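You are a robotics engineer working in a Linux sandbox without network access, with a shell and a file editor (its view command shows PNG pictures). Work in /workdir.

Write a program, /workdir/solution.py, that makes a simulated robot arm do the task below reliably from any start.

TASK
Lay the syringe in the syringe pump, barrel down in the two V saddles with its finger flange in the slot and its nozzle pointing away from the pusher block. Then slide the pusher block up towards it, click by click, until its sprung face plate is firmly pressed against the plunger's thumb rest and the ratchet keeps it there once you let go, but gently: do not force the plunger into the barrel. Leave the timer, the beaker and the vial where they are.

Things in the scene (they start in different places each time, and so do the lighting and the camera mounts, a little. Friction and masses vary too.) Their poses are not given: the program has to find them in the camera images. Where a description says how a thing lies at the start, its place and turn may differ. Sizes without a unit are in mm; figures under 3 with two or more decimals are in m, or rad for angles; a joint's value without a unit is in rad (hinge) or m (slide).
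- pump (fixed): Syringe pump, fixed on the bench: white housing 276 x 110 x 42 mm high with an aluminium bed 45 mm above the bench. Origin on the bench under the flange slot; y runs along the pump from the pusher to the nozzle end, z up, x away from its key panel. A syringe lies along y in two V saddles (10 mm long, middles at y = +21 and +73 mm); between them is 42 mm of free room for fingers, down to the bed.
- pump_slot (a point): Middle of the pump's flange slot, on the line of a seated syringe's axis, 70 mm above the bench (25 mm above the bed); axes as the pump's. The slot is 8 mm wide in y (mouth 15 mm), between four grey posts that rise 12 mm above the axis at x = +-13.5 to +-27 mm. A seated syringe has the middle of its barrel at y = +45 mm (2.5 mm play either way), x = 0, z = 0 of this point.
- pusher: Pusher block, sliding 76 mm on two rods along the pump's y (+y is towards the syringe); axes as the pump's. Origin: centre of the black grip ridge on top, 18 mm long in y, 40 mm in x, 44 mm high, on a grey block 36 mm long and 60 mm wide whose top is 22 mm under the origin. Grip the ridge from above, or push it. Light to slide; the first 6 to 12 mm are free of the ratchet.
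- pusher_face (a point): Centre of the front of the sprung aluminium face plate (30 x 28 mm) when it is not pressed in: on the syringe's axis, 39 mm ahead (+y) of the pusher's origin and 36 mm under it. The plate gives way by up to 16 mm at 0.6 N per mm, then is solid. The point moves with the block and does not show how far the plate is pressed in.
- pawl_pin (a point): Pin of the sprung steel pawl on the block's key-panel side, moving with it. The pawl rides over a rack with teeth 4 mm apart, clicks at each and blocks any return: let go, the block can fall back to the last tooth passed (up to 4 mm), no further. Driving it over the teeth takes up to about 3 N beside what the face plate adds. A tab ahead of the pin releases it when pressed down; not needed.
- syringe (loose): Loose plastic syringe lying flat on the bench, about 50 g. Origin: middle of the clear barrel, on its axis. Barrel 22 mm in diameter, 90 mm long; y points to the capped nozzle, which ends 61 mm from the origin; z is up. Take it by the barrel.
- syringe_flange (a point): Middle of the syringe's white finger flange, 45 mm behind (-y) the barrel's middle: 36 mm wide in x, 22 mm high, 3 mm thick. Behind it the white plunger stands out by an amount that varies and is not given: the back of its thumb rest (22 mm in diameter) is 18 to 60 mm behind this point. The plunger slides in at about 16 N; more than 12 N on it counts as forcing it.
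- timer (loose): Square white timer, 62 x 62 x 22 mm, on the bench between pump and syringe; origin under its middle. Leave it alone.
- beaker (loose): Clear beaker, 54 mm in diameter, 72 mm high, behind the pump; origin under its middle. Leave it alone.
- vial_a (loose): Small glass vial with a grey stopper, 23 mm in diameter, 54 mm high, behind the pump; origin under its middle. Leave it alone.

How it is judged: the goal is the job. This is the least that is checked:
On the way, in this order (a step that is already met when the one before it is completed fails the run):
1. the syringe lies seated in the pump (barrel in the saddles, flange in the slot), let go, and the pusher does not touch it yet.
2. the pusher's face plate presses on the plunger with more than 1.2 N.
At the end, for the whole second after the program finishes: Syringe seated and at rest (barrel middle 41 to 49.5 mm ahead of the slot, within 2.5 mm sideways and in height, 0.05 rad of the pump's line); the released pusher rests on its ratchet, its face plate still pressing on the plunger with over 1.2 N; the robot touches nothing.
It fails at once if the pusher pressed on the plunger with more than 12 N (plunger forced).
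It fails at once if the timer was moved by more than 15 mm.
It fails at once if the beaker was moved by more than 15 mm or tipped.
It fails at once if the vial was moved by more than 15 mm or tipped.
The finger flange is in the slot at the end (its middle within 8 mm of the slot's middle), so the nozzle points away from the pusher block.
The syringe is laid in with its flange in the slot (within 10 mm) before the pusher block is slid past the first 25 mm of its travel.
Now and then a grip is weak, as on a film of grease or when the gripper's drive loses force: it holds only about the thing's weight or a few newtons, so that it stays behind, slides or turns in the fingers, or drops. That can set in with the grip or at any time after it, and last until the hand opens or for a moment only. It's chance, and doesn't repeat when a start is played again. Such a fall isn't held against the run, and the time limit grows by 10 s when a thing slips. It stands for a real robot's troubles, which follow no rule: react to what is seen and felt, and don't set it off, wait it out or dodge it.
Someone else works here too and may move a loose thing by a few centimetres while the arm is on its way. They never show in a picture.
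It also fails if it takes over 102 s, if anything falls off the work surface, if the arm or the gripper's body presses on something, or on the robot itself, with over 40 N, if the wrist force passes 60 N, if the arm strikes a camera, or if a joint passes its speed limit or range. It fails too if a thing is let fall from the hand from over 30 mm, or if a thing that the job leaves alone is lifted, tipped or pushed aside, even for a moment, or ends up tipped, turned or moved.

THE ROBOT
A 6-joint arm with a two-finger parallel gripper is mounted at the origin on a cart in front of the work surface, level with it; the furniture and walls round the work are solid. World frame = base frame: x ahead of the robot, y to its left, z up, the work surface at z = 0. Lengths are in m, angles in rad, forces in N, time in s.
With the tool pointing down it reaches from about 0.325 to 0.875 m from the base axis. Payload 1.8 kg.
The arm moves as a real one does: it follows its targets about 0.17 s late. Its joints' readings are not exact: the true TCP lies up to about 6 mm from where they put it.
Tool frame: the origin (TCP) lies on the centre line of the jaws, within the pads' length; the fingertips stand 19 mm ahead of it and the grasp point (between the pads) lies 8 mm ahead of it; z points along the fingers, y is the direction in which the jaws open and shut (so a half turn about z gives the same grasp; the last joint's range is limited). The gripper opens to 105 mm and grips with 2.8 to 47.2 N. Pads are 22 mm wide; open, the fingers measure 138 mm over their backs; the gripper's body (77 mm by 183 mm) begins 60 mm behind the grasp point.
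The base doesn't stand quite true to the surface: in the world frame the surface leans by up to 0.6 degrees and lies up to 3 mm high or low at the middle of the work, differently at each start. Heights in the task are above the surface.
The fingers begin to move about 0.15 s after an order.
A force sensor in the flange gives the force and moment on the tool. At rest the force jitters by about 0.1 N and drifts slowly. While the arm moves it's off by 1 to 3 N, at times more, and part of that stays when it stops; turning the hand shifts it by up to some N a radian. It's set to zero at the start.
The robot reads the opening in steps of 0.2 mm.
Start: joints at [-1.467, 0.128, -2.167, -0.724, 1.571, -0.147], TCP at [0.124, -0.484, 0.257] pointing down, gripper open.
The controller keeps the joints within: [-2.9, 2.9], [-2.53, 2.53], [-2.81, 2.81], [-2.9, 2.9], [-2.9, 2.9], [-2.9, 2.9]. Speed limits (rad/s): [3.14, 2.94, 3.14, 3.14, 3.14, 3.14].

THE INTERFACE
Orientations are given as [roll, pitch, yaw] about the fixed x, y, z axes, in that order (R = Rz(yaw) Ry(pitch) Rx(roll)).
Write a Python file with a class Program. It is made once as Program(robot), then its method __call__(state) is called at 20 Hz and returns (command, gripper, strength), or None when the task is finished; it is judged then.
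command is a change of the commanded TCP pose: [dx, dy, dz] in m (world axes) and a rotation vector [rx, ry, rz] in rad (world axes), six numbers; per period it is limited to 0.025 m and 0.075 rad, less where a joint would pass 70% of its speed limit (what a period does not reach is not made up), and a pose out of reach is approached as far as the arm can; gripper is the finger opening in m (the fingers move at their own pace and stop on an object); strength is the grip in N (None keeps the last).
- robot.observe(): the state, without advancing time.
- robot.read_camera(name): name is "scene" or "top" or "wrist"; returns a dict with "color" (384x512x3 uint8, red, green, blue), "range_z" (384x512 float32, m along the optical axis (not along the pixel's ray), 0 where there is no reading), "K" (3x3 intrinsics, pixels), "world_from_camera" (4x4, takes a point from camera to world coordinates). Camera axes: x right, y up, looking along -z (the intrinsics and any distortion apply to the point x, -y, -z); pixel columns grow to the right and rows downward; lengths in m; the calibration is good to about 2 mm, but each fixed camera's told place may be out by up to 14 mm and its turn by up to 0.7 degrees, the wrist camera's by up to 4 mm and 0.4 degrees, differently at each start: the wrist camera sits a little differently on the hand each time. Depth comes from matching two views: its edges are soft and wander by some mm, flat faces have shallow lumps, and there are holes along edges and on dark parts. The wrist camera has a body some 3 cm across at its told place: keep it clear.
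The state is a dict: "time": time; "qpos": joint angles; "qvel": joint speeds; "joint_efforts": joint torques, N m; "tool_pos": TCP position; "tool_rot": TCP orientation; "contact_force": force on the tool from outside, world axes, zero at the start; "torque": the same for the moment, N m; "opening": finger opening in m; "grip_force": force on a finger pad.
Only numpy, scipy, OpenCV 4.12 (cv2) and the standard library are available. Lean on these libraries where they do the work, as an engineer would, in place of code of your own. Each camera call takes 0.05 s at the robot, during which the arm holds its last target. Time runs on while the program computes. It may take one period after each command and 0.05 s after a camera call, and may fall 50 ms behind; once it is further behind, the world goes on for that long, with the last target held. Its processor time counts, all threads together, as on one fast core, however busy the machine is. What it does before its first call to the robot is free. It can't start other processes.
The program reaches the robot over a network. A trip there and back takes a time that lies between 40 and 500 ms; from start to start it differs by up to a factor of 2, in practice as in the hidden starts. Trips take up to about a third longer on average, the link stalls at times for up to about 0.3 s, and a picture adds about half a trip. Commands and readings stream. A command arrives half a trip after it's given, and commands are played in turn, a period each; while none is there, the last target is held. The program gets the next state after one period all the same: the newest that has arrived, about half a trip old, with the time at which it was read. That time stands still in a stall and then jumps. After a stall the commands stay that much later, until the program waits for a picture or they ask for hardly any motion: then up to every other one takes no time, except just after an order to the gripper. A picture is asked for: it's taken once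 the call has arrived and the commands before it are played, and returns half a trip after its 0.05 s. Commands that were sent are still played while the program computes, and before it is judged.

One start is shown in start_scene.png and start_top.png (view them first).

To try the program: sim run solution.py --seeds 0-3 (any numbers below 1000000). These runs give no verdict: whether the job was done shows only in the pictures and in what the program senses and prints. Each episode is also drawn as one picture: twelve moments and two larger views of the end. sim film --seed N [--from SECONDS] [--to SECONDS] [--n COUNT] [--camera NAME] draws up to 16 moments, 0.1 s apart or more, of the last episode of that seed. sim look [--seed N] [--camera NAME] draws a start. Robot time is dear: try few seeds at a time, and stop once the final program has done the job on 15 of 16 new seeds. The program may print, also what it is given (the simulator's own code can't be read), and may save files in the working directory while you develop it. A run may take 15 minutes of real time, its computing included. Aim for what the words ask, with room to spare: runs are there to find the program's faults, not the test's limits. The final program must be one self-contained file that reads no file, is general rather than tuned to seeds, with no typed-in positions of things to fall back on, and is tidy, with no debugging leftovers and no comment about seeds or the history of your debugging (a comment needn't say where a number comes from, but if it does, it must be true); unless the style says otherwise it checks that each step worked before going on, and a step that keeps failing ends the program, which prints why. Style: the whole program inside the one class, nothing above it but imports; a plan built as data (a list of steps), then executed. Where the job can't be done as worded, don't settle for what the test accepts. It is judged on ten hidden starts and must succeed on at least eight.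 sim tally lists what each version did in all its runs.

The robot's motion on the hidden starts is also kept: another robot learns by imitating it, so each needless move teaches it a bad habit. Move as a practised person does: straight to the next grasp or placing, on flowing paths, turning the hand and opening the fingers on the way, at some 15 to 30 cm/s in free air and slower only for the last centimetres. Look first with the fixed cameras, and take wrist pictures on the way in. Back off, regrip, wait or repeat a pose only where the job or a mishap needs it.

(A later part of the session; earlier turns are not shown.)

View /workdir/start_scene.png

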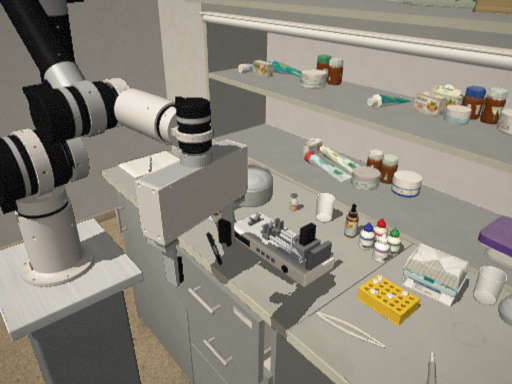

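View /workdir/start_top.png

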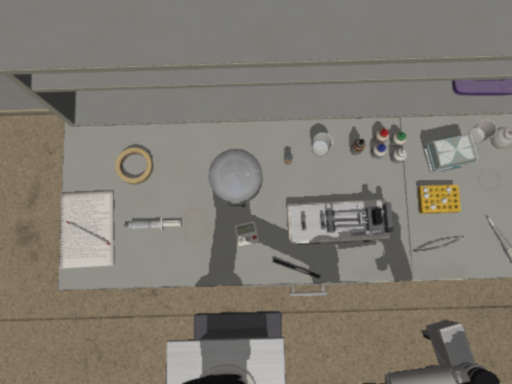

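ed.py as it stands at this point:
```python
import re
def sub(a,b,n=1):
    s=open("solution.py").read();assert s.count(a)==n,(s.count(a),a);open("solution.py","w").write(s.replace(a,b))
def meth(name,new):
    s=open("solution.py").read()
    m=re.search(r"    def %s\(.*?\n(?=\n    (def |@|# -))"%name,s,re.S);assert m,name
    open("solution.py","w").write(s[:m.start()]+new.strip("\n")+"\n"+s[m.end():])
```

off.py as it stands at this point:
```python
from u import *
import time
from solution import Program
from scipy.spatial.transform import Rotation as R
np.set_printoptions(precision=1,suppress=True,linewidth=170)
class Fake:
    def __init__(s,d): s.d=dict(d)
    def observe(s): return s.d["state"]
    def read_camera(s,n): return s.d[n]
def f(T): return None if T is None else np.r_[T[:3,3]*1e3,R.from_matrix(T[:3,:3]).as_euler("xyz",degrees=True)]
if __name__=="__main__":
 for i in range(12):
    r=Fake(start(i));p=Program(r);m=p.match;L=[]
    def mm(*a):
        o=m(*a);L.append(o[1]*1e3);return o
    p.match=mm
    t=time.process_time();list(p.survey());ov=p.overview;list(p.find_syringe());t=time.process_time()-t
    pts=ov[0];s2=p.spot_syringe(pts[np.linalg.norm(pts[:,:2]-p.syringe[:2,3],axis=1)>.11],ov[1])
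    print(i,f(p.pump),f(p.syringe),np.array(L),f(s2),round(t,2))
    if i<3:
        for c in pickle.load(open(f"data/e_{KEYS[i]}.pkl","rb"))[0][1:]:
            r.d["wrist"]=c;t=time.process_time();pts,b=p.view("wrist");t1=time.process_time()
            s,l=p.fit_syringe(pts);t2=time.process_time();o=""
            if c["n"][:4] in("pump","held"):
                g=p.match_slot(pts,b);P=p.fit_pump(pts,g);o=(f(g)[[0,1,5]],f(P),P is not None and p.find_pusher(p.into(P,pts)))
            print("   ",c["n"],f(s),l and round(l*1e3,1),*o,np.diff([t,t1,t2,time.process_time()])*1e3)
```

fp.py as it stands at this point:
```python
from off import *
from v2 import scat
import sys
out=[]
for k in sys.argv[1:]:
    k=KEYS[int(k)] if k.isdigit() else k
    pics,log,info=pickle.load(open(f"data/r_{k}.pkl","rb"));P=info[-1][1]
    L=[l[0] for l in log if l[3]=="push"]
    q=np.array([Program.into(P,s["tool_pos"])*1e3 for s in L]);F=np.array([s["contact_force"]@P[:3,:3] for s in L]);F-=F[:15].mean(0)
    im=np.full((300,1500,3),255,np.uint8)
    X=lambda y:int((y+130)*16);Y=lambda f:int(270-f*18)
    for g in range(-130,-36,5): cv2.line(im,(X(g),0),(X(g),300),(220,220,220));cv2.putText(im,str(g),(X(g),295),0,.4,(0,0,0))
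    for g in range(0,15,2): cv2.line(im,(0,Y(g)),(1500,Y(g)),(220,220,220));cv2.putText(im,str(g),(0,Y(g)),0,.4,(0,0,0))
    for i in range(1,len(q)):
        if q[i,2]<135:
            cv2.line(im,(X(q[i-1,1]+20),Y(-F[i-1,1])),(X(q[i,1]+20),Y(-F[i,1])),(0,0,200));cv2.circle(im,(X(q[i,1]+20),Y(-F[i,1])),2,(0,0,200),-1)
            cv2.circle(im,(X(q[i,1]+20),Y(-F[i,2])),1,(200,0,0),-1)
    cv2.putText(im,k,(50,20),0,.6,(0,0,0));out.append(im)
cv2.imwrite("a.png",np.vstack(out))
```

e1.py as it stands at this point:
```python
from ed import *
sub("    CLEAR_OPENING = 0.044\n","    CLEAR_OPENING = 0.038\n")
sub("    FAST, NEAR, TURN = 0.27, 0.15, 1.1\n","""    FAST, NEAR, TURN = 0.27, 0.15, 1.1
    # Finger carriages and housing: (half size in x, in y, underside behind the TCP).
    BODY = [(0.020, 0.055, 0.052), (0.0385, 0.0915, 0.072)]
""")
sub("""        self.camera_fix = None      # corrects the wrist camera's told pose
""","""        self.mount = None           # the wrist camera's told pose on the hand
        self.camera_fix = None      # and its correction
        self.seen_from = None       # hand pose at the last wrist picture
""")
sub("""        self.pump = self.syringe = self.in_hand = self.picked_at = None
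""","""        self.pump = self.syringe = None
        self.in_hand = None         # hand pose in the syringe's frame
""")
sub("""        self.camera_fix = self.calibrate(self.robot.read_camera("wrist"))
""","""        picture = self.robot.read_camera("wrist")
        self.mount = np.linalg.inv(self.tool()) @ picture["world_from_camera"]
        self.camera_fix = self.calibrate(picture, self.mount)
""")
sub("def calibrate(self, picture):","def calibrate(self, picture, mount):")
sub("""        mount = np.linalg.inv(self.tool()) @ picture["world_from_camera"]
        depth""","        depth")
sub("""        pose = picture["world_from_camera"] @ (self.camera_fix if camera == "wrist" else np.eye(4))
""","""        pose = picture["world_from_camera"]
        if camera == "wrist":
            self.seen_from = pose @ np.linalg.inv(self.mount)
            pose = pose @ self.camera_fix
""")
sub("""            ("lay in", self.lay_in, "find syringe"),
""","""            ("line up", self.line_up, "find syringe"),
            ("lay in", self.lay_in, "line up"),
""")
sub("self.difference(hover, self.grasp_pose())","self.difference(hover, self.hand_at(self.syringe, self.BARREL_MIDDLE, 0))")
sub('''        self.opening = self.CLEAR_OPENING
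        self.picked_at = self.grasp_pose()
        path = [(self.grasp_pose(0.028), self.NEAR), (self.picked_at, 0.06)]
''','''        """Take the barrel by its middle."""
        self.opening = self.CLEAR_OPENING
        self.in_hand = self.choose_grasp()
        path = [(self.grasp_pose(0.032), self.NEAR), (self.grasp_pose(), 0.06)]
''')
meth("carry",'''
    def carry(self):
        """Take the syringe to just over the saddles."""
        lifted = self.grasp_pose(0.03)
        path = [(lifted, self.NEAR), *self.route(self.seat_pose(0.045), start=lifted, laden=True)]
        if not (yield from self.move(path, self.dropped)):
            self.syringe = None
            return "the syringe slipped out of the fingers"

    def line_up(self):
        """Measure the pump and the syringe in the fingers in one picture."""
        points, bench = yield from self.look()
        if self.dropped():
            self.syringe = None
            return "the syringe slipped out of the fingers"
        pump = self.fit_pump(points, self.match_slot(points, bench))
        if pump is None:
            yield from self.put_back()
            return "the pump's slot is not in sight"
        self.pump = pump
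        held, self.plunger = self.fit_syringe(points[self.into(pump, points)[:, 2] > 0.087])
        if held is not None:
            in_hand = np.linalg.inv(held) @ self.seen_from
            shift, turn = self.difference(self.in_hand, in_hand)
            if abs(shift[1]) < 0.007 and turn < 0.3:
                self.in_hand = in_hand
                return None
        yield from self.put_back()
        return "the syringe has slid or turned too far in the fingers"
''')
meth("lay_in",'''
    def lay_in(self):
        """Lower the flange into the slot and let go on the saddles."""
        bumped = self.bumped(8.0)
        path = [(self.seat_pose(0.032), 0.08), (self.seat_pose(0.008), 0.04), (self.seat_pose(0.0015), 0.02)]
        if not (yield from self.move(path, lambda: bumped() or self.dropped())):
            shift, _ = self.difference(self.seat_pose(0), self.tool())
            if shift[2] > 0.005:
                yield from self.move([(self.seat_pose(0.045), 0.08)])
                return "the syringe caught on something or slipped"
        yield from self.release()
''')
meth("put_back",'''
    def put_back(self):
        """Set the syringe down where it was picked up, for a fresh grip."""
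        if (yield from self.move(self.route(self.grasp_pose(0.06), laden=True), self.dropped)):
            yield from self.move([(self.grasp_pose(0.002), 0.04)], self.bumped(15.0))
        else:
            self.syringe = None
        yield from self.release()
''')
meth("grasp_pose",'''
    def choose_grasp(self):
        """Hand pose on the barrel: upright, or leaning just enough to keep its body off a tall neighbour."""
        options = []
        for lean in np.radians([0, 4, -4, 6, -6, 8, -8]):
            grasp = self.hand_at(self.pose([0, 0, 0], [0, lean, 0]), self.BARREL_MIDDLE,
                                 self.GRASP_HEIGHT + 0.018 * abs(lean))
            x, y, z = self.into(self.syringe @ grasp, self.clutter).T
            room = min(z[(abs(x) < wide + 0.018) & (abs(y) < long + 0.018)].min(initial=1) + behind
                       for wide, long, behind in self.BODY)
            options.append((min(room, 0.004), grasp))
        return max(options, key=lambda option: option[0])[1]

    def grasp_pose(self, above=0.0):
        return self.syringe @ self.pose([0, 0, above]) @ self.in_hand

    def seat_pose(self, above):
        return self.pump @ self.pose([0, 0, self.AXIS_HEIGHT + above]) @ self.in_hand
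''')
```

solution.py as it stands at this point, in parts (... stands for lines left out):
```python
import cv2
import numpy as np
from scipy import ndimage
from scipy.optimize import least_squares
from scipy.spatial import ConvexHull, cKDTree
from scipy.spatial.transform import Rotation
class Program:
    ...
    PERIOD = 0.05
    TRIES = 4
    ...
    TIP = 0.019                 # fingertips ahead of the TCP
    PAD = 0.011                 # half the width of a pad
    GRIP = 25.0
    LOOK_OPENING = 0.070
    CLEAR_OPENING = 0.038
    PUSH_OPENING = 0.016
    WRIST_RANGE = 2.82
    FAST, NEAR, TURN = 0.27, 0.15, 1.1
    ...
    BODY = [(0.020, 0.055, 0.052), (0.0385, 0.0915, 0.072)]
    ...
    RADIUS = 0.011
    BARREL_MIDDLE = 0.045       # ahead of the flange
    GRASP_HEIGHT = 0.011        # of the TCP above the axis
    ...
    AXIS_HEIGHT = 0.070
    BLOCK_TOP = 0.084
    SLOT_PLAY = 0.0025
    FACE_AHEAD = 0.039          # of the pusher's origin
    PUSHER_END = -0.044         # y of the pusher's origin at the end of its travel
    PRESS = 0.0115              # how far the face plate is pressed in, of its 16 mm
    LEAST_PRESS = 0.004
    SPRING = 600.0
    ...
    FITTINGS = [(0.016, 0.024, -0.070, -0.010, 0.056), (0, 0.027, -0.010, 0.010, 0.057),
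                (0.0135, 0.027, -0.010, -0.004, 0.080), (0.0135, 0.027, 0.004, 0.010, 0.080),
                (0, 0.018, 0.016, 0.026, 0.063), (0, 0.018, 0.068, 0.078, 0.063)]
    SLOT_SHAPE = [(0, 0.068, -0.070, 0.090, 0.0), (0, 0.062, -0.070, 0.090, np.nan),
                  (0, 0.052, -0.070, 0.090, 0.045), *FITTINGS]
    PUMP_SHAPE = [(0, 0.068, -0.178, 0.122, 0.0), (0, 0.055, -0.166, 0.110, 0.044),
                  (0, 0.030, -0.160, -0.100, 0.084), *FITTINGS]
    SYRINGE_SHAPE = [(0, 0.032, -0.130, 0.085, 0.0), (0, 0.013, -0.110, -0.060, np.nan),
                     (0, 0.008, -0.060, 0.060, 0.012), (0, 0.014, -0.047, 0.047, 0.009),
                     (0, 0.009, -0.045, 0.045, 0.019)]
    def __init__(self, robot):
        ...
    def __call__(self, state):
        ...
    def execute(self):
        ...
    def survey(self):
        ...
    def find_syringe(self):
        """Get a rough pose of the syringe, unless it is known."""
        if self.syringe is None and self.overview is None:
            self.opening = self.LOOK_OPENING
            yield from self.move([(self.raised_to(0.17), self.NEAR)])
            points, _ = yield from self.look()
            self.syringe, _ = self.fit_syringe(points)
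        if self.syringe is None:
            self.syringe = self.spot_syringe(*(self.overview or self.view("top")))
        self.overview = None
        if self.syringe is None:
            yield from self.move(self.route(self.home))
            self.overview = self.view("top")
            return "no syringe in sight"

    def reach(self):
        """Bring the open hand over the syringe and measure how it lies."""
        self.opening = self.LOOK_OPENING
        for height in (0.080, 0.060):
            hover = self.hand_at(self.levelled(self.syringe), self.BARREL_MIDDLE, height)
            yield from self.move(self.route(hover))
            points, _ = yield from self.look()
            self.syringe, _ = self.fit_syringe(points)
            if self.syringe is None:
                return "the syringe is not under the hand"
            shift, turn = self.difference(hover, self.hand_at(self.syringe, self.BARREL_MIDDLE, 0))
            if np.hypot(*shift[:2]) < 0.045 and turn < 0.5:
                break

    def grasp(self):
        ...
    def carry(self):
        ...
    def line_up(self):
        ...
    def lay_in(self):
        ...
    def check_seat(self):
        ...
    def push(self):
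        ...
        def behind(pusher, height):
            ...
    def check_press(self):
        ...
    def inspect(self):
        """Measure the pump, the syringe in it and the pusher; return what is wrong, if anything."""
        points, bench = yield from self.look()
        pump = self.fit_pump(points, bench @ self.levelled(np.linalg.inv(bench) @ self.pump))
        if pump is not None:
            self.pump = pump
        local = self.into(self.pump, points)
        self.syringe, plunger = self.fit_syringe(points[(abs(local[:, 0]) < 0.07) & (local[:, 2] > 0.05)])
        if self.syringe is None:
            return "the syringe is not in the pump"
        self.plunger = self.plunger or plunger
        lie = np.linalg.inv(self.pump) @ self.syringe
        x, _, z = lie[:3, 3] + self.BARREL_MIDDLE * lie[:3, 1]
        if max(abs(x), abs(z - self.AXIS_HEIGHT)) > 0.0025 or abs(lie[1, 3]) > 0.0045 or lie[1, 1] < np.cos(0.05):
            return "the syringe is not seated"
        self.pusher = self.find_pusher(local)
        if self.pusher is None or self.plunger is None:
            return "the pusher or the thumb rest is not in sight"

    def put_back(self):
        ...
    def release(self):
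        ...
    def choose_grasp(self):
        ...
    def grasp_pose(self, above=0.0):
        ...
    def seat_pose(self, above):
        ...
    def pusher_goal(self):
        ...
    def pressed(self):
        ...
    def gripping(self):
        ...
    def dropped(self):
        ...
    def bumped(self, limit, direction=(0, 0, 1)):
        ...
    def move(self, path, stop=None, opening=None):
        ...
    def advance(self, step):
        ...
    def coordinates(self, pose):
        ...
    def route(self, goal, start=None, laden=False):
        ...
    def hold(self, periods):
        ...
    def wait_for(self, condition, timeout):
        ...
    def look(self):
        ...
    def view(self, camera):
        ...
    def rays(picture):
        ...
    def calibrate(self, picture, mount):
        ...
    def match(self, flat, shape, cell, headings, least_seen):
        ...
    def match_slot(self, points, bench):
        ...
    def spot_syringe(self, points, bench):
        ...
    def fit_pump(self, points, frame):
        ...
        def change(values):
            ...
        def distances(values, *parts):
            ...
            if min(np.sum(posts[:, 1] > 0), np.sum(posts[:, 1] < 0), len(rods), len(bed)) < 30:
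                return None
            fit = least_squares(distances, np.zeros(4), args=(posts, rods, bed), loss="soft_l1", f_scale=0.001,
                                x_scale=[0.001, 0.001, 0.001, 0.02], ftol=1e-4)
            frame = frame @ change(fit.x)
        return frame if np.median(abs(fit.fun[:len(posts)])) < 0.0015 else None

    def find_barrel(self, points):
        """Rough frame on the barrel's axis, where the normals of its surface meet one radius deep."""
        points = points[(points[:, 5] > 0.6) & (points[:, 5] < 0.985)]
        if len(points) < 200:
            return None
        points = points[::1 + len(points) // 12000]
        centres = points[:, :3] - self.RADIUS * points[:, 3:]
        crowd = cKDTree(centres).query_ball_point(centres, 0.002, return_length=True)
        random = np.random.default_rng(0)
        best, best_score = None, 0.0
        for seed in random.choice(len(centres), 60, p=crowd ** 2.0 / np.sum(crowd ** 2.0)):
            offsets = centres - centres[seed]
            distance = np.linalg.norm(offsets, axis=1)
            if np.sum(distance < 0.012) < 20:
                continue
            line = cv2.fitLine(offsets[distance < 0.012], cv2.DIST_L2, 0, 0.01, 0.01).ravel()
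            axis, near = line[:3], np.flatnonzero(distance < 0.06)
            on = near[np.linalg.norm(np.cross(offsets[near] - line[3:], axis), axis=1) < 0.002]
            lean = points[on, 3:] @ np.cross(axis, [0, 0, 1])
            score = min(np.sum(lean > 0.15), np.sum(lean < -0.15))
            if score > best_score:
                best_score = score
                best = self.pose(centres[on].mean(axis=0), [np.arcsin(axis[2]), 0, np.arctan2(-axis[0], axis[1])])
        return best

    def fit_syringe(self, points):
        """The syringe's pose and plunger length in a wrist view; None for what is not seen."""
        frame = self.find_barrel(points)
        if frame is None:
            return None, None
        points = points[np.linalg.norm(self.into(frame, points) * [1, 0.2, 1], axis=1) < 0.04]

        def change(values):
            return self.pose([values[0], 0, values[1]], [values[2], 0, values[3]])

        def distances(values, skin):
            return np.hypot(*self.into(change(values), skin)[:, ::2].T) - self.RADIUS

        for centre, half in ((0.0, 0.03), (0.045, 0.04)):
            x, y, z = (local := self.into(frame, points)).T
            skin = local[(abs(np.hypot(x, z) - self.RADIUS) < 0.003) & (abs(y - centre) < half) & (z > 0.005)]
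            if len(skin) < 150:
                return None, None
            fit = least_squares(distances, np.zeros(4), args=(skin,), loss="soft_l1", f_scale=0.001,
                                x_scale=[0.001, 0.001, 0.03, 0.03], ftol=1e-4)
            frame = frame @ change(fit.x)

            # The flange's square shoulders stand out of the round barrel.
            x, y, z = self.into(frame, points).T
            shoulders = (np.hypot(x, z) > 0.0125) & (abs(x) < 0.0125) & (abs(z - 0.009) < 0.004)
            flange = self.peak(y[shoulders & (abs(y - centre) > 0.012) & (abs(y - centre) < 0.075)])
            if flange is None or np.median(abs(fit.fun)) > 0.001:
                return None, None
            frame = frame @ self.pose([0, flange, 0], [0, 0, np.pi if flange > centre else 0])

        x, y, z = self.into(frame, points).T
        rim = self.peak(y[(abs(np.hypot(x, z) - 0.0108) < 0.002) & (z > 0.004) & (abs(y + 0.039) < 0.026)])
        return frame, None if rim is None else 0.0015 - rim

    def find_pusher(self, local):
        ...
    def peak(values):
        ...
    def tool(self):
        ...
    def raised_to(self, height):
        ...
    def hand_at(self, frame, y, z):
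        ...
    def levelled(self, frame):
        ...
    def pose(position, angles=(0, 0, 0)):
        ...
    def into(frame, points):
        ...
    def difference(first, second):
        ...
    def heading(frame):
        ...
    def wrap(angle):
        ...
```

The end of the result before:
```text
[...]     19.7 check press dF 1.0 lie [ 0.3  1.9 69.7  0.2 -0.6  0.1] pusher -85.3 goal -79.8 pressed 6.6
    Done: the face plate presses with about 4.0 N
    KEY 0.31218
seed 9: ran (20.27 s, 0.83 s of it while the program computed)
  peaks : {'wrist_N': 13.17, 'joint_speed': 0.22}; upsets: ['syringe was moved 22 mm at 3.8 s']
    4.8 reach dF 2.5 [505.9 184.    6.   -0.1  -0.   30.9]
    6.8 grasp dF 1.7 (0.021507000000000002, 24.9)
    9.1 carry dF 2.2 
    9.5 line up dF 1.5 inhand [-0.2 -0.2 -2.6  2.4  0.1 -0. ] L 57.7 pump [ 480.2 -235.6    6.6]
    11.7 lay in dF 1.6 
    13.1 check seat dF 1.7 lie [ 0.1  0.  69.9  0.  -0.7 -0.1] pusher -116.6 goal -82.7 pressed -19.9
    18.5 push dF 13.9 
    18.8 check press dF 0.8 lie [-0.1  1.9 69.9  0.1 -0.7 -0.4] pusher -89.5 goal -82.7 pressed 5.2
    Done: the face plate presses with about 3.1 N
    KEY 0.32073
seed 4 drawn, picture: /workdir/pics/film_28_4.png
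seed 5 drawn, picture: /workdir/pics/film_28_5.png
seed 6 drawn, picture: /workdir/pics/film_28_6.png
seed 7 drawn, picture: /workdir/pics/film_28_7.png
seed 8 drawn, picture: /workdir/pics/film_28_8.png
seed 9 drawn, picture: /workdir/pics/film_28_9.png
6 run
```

```bash
cd /workdir; sim film --seed 6 --from 6.6 --to 9.2 --n 12 --camera wrist; cp pics/part_*_6.png a.png;  sim film --seed 6 --from 18.5 --to 27.1 --n 16 --camera wrist; cp $(ls -t pics/part_*_6.png | head -1) b.png
```

View /workdir/a.png

View /workdir/b.png

```text
picture: /workdir/pics/part_1_6.png
picture: /workdir/pics/part_2_6.png
```

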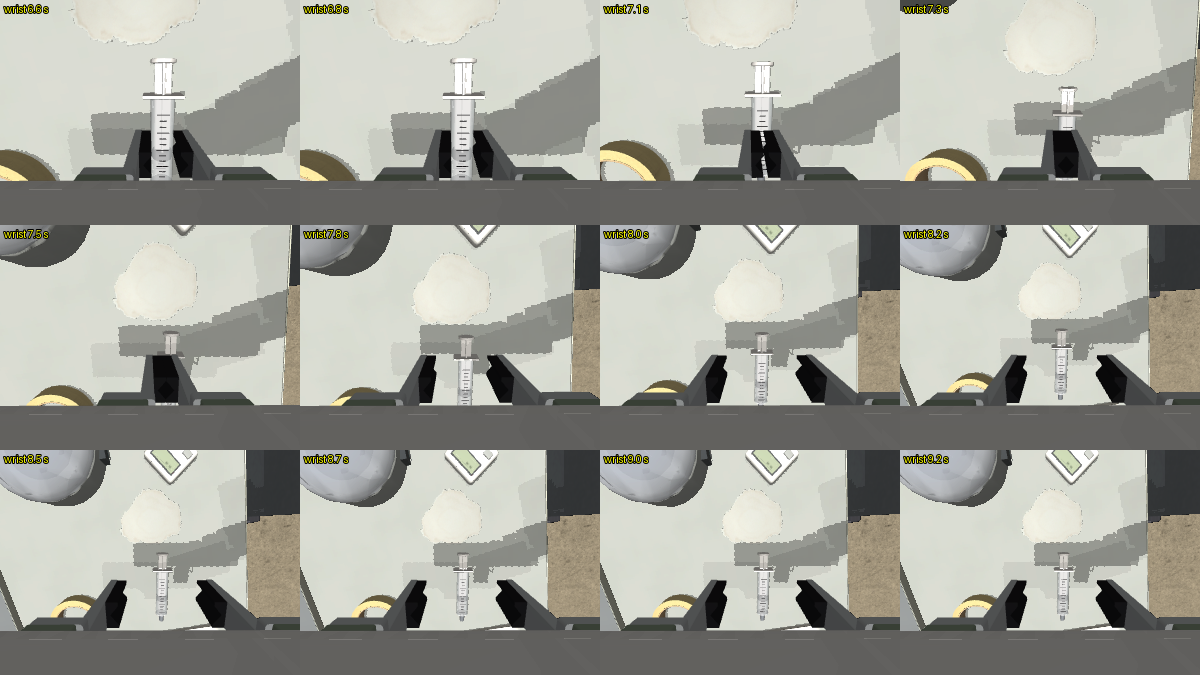

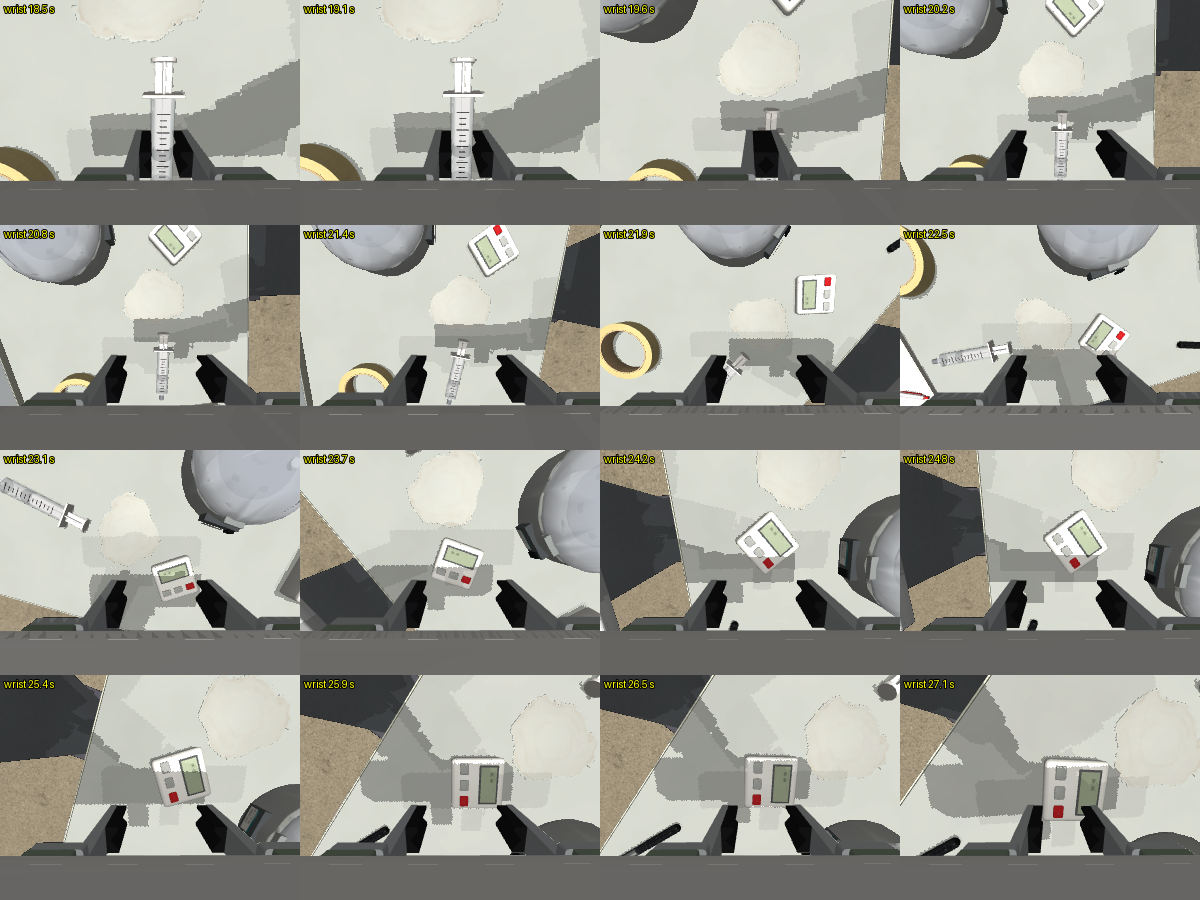

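```bash
cd /workdir; cat > e1.py <<'E'
from ed import *
meth("find_barrel",'''
    def barrel_candidates(self, points):
        """Rough frames on lines where surface normals meet one radius deep, the likeliest first."""
        points = points[(points[:, 5] > 0.6) & (points[:, 5] < 0.98)]
        if len(points) < 200:
            return []
        points = points[::1 + len(points) // 12000]
        centres = points[:, :3] - self.RADIUS * points[:, 3:]
        chance = cKDTree(centres).query_ball_point(centres, 0.002, return_length=True).astype(float)
        random = np.random.default_rng(0)
        found = []
        while len(found) < 80 and chance.max() > 6:
            offsets = centres - centres[random.choice(len(centres), p=chance ** 2 / np.sum(chance ** 2))]
            distance = np.linalg.norm(offsets, axis=1)
            chance[distance < 0.012] = 0
            if np.sum(distance < 0.012) < 20:
                continue
            line = cv2.fitLine(offsets[distance < 0.012], cv2.DIST_L2, 0, 0.01, 0.01).ravel()
            axis, near = line[:3], np.flatnonzero(distance < 0.06)
            on = near[np.linalg.norm(np.cross(offsets[near] - line[3:], axis), axis=1) < 0.0025]
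            lean = points[on, 3:] @ np.cross(axis, [0, 0, 1])
            found.append((min(np.sum(lean > 0.2), np.sum(lean < -0.2)), on, axis))
        found.sort(key=lambda line: -line[0])
        return [self.pose(centres[on].mean(axis=0), [np.arcsin(axis[2]), 0, np.arctan2(-axis[0], axis[1])])
                for score, on, axis in found[:8] if score > 20]
''')
meth("fit_syringe",'''
    def locate_syringe(self, points):
        """The syringe's pose in a wrist view, or None."""
        for frame in self.barrel_candidates(points):
            syringe = self.fit_syringe(points, frame)
            if syringe is not None:
                return syringe
        return None

    def fit_syringe(self, points, frame):
        """Fit barrel and flange from a rough frame; None if the thing there has another shape."""
        points = points[np.linalg.norm(self.into(frame, points) * [1, 0.2, 1], axis=1) < 0.04]

        def change(values):
            return self.pose([values[0], 0, values[1]], [values[2], 0, values[3]])

        def distances(values, skin):
            return np.hypot(*self.into(change(values), skin)[:, ::2].T) - self.RADIUS

        for centre, half in ((0.0, 0.03), (self.BARREL_MIDDLE, 0.04)):
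            x, y, z = (local := self.into(frame, points)).T
            skin = local[(abs(np.hypot(x, z) - self.RADIUS) < 0.003) & (abs(y - centre) < half) & (z > 0.005)]
            if len(skin) < 150:
                return None
            fit = least_squares(distances, np.zeros(4), args=(skin,), loss="soft_l1", f_scale=0.001,
                                x_scale=[0.001, 0.001, 0.03, 0.03], ftol=1e-4, max_nfev=15)
            frame = frame @ change(fit.x)

            # The flange's square shoulders stand out of the round barrel.
            x, y, z = self.into(frame, points).T
            shoulders = (np.hypot(x, z) > 0.0125) & (abs(x) < 0.0125) & (abs(z - 0.009) < 0.004)
            flange = self.peak(y[shoulders & (abs(y - centre) > 0.014) & (abs(y - centre) < 0.075)])
            if flange is None:
                return None
            frame = frame @ self.pose([0, flange, 0], [0, 0, np.pi if flange > centre else 0])

        # The barrel must be round on both sides for most of its length, and stop at the flange.
        x, y, z = self.into(frame, points).T
        over = (abs(x) < 0.010) & (abs(z - 0.005) < 0.012)
        on_skin = over & (abs(np.hypot(x, z) - self.RADIUS) < 0.0015)
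        patches = [[-0.010, -0.006, 0.006, 0.010], np.r_[-0.013, -0.004, np.arange(0.005, 0.09, 0.01)]]
        good, every = (np.histogram2d(x[which], y[which], patches)[0] for which in (on_skin, over))
        is_round = (good > 0.6 * every + 2).all(axis=0)
        return frame if is_round[2:].sum() >= 5 and not is_round[0] else None

    def measure_plunger(self, points, syringe):
        """Distance from the flange to the back of the thumb rest, found by its rim; or None."""
        x, y, z = self.into(syringe, points).T
        rim = self.peak(y[(abs(np.hypot(x, z) - 0.0108) < 0.002) & (z > 0.004) & (abs(y + 0.039) < 0.026)])
        return None if rim is None else 0.0015 - rim
''')
sub("self.syringe, _ = self.fit_syringe(points)","self.syringe = self.locate_syringe(points)",2)
sub('''        held, self.plunger = self.fit_syringe(points[self.into(pump, points)[:, 2] > 0.087])
        if held is not None:
''','''        held = self.locate_syringe(points[self.into(pump, points)[:, 2] > 0.087])
        if held is not None:
            self.plunger = self.measure_plunger(points, held)
''')
sub("self.syringe, plunger = self.fit_syringe(","self.syringe = self.locate_syringe(")
sub("self.plunger or plunger","self.plunger or self.measure_plunger(points, self.syringe)")
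E
python3 e1.py
python3 - <<'E'
s=open("/workdir/wrap.txt").read()
s=s.replace("            return r\n","            if r or n=='reach' and len(s.info)>3: s.dump()\n            return r\n")
a=s.index("                k=\"%.5f\"")
s=s[:a]+'''                s.dump()
    def dump(s):
        k="%.5f"%[p for p in s.robot.pics if p["n"]=="top"][0]["world_from_camera"][0,3];print("KEY",k)
        pickle.dump((s.robot.pics,s.log,s.info),open(f"data/r_{k}.pkl","wb"))
'''
open("/workdir/wrap.txt","w").write(s)
E
cat > off2.py <<'E'
from off import *
import sys
for fn in sys.argv[1:] or sorted(glob.glob("data/r_*.pkl")):
    pics,log,info=pickle.load(open(fn,"rb"));r=Fake(dict(state=log[0][0],wrist=pics[0],top=pics[1]));p=Program(r);list(p.survey());print(fn)
    for c in pics[2:]:
        if c["n"]!="wrist": continue
        r.d["wrist"]=c;pts,b=p.view("wrist");t=time.process_time();s=p.locate_syringe(pts);t=time.process_time()-t;o=""
        n=[p.fit_syringe(pts,k) for k in p.barrel_candidates(pts)];n="".join("." if k is None else "Y" if np.linalg.norm(k-s)<.03 else "X" for k in n)
        if s is not None:
            q=p.into(s,pts);false=p.locate_syringe(pts[~((abs(q[:,0])<.022)&(abs(q[:,1]-.02)<.09))]);o=f"L {(p.measure_plunger(pts,s) or 0)*1e3:.1f} false {f(false)}"
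        if c["step"][:5]=="check":
            l=p.into(info[-1][1],pts);x,y,z=l.T;top=np.sort(y[(abs(x)<.016)&(abs(z-.128)<.002)&(y<-.03)])
            o+=f" block {p.find_pusher(l)*1e3:.1f} ridge {len(top)} {top[-8]*1e3-8 if len(top)>8 else 0:.1f} {top[8]*1e3+8 if len(top)>8 else 0:.1f}"
        print("  ",c["step"],n,f(s),o,round(t,2))
E
OMP_NUM_THREADS=1 OPENBLAS_NUM_THREADS=1 python3 off2.py; python3 fp.py 4 5 7 8 9
```

View /workdir/a.png

```text
data/r_0.30886.pkl
   reach YYYYY.. [451.3  10.8   8.2   0.5  -0.  -34.6] L 57.6 false None 0.11
   line up YYYYY.Y. [ 505.3 -320.8  115.9   -0.3    0.    -6.5] L 57.0 false None 0.11
   check seat YYYYYY.. [ 505.2 -326.3   63.3    0.7   -0.    -4.7] L 57.3 false None block -114.3 ridge 1164 -112.5 -105.5 0.1
   check press YYYY.... [ 505.6 -323.9   63.3    0.8   -0.    -4.6] L 57.7 false None block -88.8 ridge 1143 -87.7 -87.6 0.09
data/r_0.31218.pkl
   reach YYYY.... [445.9 167.4   7.8   0.1   0.   -2.5] L 54.7 false None 0.1
   line up YYYYYY.. [ 521.8 -317.5  114.6   -0.1   -0.     6.5] L 54.8 false None 0.1
   check seat YYYYY.. [ 521.9 -308.7   66.     0.3    0.     6.8] L 54.4 false None block -116.7 ridge 530 -115.0 -103.1 0.12
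   check press YYYYY... [ 521.7 -306.7   65.9    0.5   -0.     6.9] L 54.6 false None block -85.3 ridge 1125 -83.4 -83.3 0.09
data/r_0.31862.pkl
   reach YYYYYY.. [433.6 156.5   9.2   0.4  -0.  -12.7] L 48.0 false None 0.1
   carry YYYYYY.. [ 550.4 -322.7  115.1    0.1   -0.    -9.6] L 47.6 false None 0.11
   check seat YYYY.Y.. [ 538.5 -328.1   64.     0.5   -0.    -9.5] L 47.5 false None block -116.1 ridge 1520 -114.6 -111.7 0.1
   check press YYYYY... [ 539.8 -324.2   63.9    0.8   -0.    -8.9] L 47.9 false None block -77.4 ridge 830 -75.7 -75.7 0.09
data/r_0.32067.pkl
   reach YYYYY... [441.8 174.4  11.1   0.8  -0.    4.5] L 26.0 false None 0.1
   line up YYYYYY.. [ 446.6 -277.2  115.4   -0.1    0.    -4. ] L 25.7 false None 0.11
   check seat YYYYY. [ 439.2 -279.6   66.3    1.     0.    -5.6] L 25.9 false None block -117.3 ridge 492 -115.4 -103.4 0.09
   check press YYYY.... [ 439.  -277.6   66.5    1.     0.    -5.9] L 26.2 false None block -58.2 ridge 1049 -55.6 -55.9 0.08
data/r_0.32073.pkl
   reach YYYYYY.. [505.9 184.    6.   -0.1   0.   30.9] L 58.3 false None 0.11
   line up YYYYY... [ 498.7 -228.9  114.3    2.    -0.     5.2] L 57.7 false None 0.1
   check seat YYYYYY.. [ 480.9 -235.3   66.5   -0.1   -0.     6.7] L 57.9 false None block -116.7 ridge 843 -115.4 -105.4 0.09
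   check press YYYYY... [ 480.4 -233.4   66.3   -0.     0.     6.5] L 58.7 false None block -89.5 ridge 1158 -87.5 -87.2 0.08
data/r_0.32144.pkl
   reach YYYYY... [454.  206.7   6.    0.4   0.  -20.1] L 28.5 false None 0.09
   carry YYYYYY.. [ 460.8 -304.4  114.8   -0.1    0.     1.4] L 28.3 false None 0.1
   check seat YYYYY... [ 459.  -299.1   63.3    0.4    0.     2.4] L 28.4 false None block -118.4 ridge 367 -117.3 -104.2 0.08
   check press YYYYY... [ 458.5 -294.4   63.4    0.6    0.     2.1] L 28.0 false None block -58.3 ridge 1040 -55.7 -56.0 0.11
data/r_0.33819.pkl
   reach YYYYYY.. [433.5 177.4  12.3   0.5  -0.   24.8] L 36.2 false None 0.11
   carry YYYYYY.. [ 478.  -263.1  114.4    0.2    0.   -12.6] L 36.2 false None 0.12
   check seat YYYYYY.. [ 469.5 -269.7   68.4    0.5   -0.   -10.5] L 36.7 false None block -114.0 ridge 1599 -112.5 -109.9 0.09
   check press YYYYYY.. [ 470.5 -265.    68.5    0.6    0.   -10.6] L 35.8 false None block -65.5 ridge 928 -63.8 -63.9 0.09
data/r_0.33927.pkl
   reach YYYYY... [432.1  78.2   9.   -0.2  -0.  -22. ] L 36.4 false None 0.1
   carry YYYYY... [ 483.7 -334.3  115.3   -0.2    0.    10.9] L 36.1 false None 0.1
   check seat YYYYY... [ 497.2 -352.4   66.5    0.6    0.    10.7] L 36.1 false None block -119.4 ridge 789 -117.9 -107.7 0.11
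   check press YYYYY... [ 496.5 -347.9   66.9    0.5   -0.    10.7] L 41.2 false None block -69.5 ridge 1067 -67.6 -67.6 0.1
   check seat YYYYY... [ 496.7 -347.4   66.6    0.6    0.    11.1] L 36.3 false None block -68.5 ridge 1678 -67.0 -67.5 0.09
   check press YYYYY... [ 496.5 -348.2   66.9    0.5   -0.    10.7] L 35.3 false None block -66.3 ridge 1036 -64.0 -63.5 0.1
data/r_0.33974.pkl
   reach YYYYYY.Y [435.9  58.1  11.6  -0.2  -0.  -13.8] L 22.5 false None 0.13
   line up YYYYY... [ 484.9 -306.3  114.2    0.1   -0.   -11.1] L 22.5 false None 0.11
   check seat YYYYYY.. [ 498.3 -309.9   69.7    0.3   -0.    -9.2] L 23.5 false None block -116.5 ridge 1016 -114.7 -106.9 0.09
   check press YYYY.... [ 499.  -307.6   69.6    0.6    0.    -9. ] L 21.8 false None block -53.8 ridge 965 -51.6 -51.7 0.08
```

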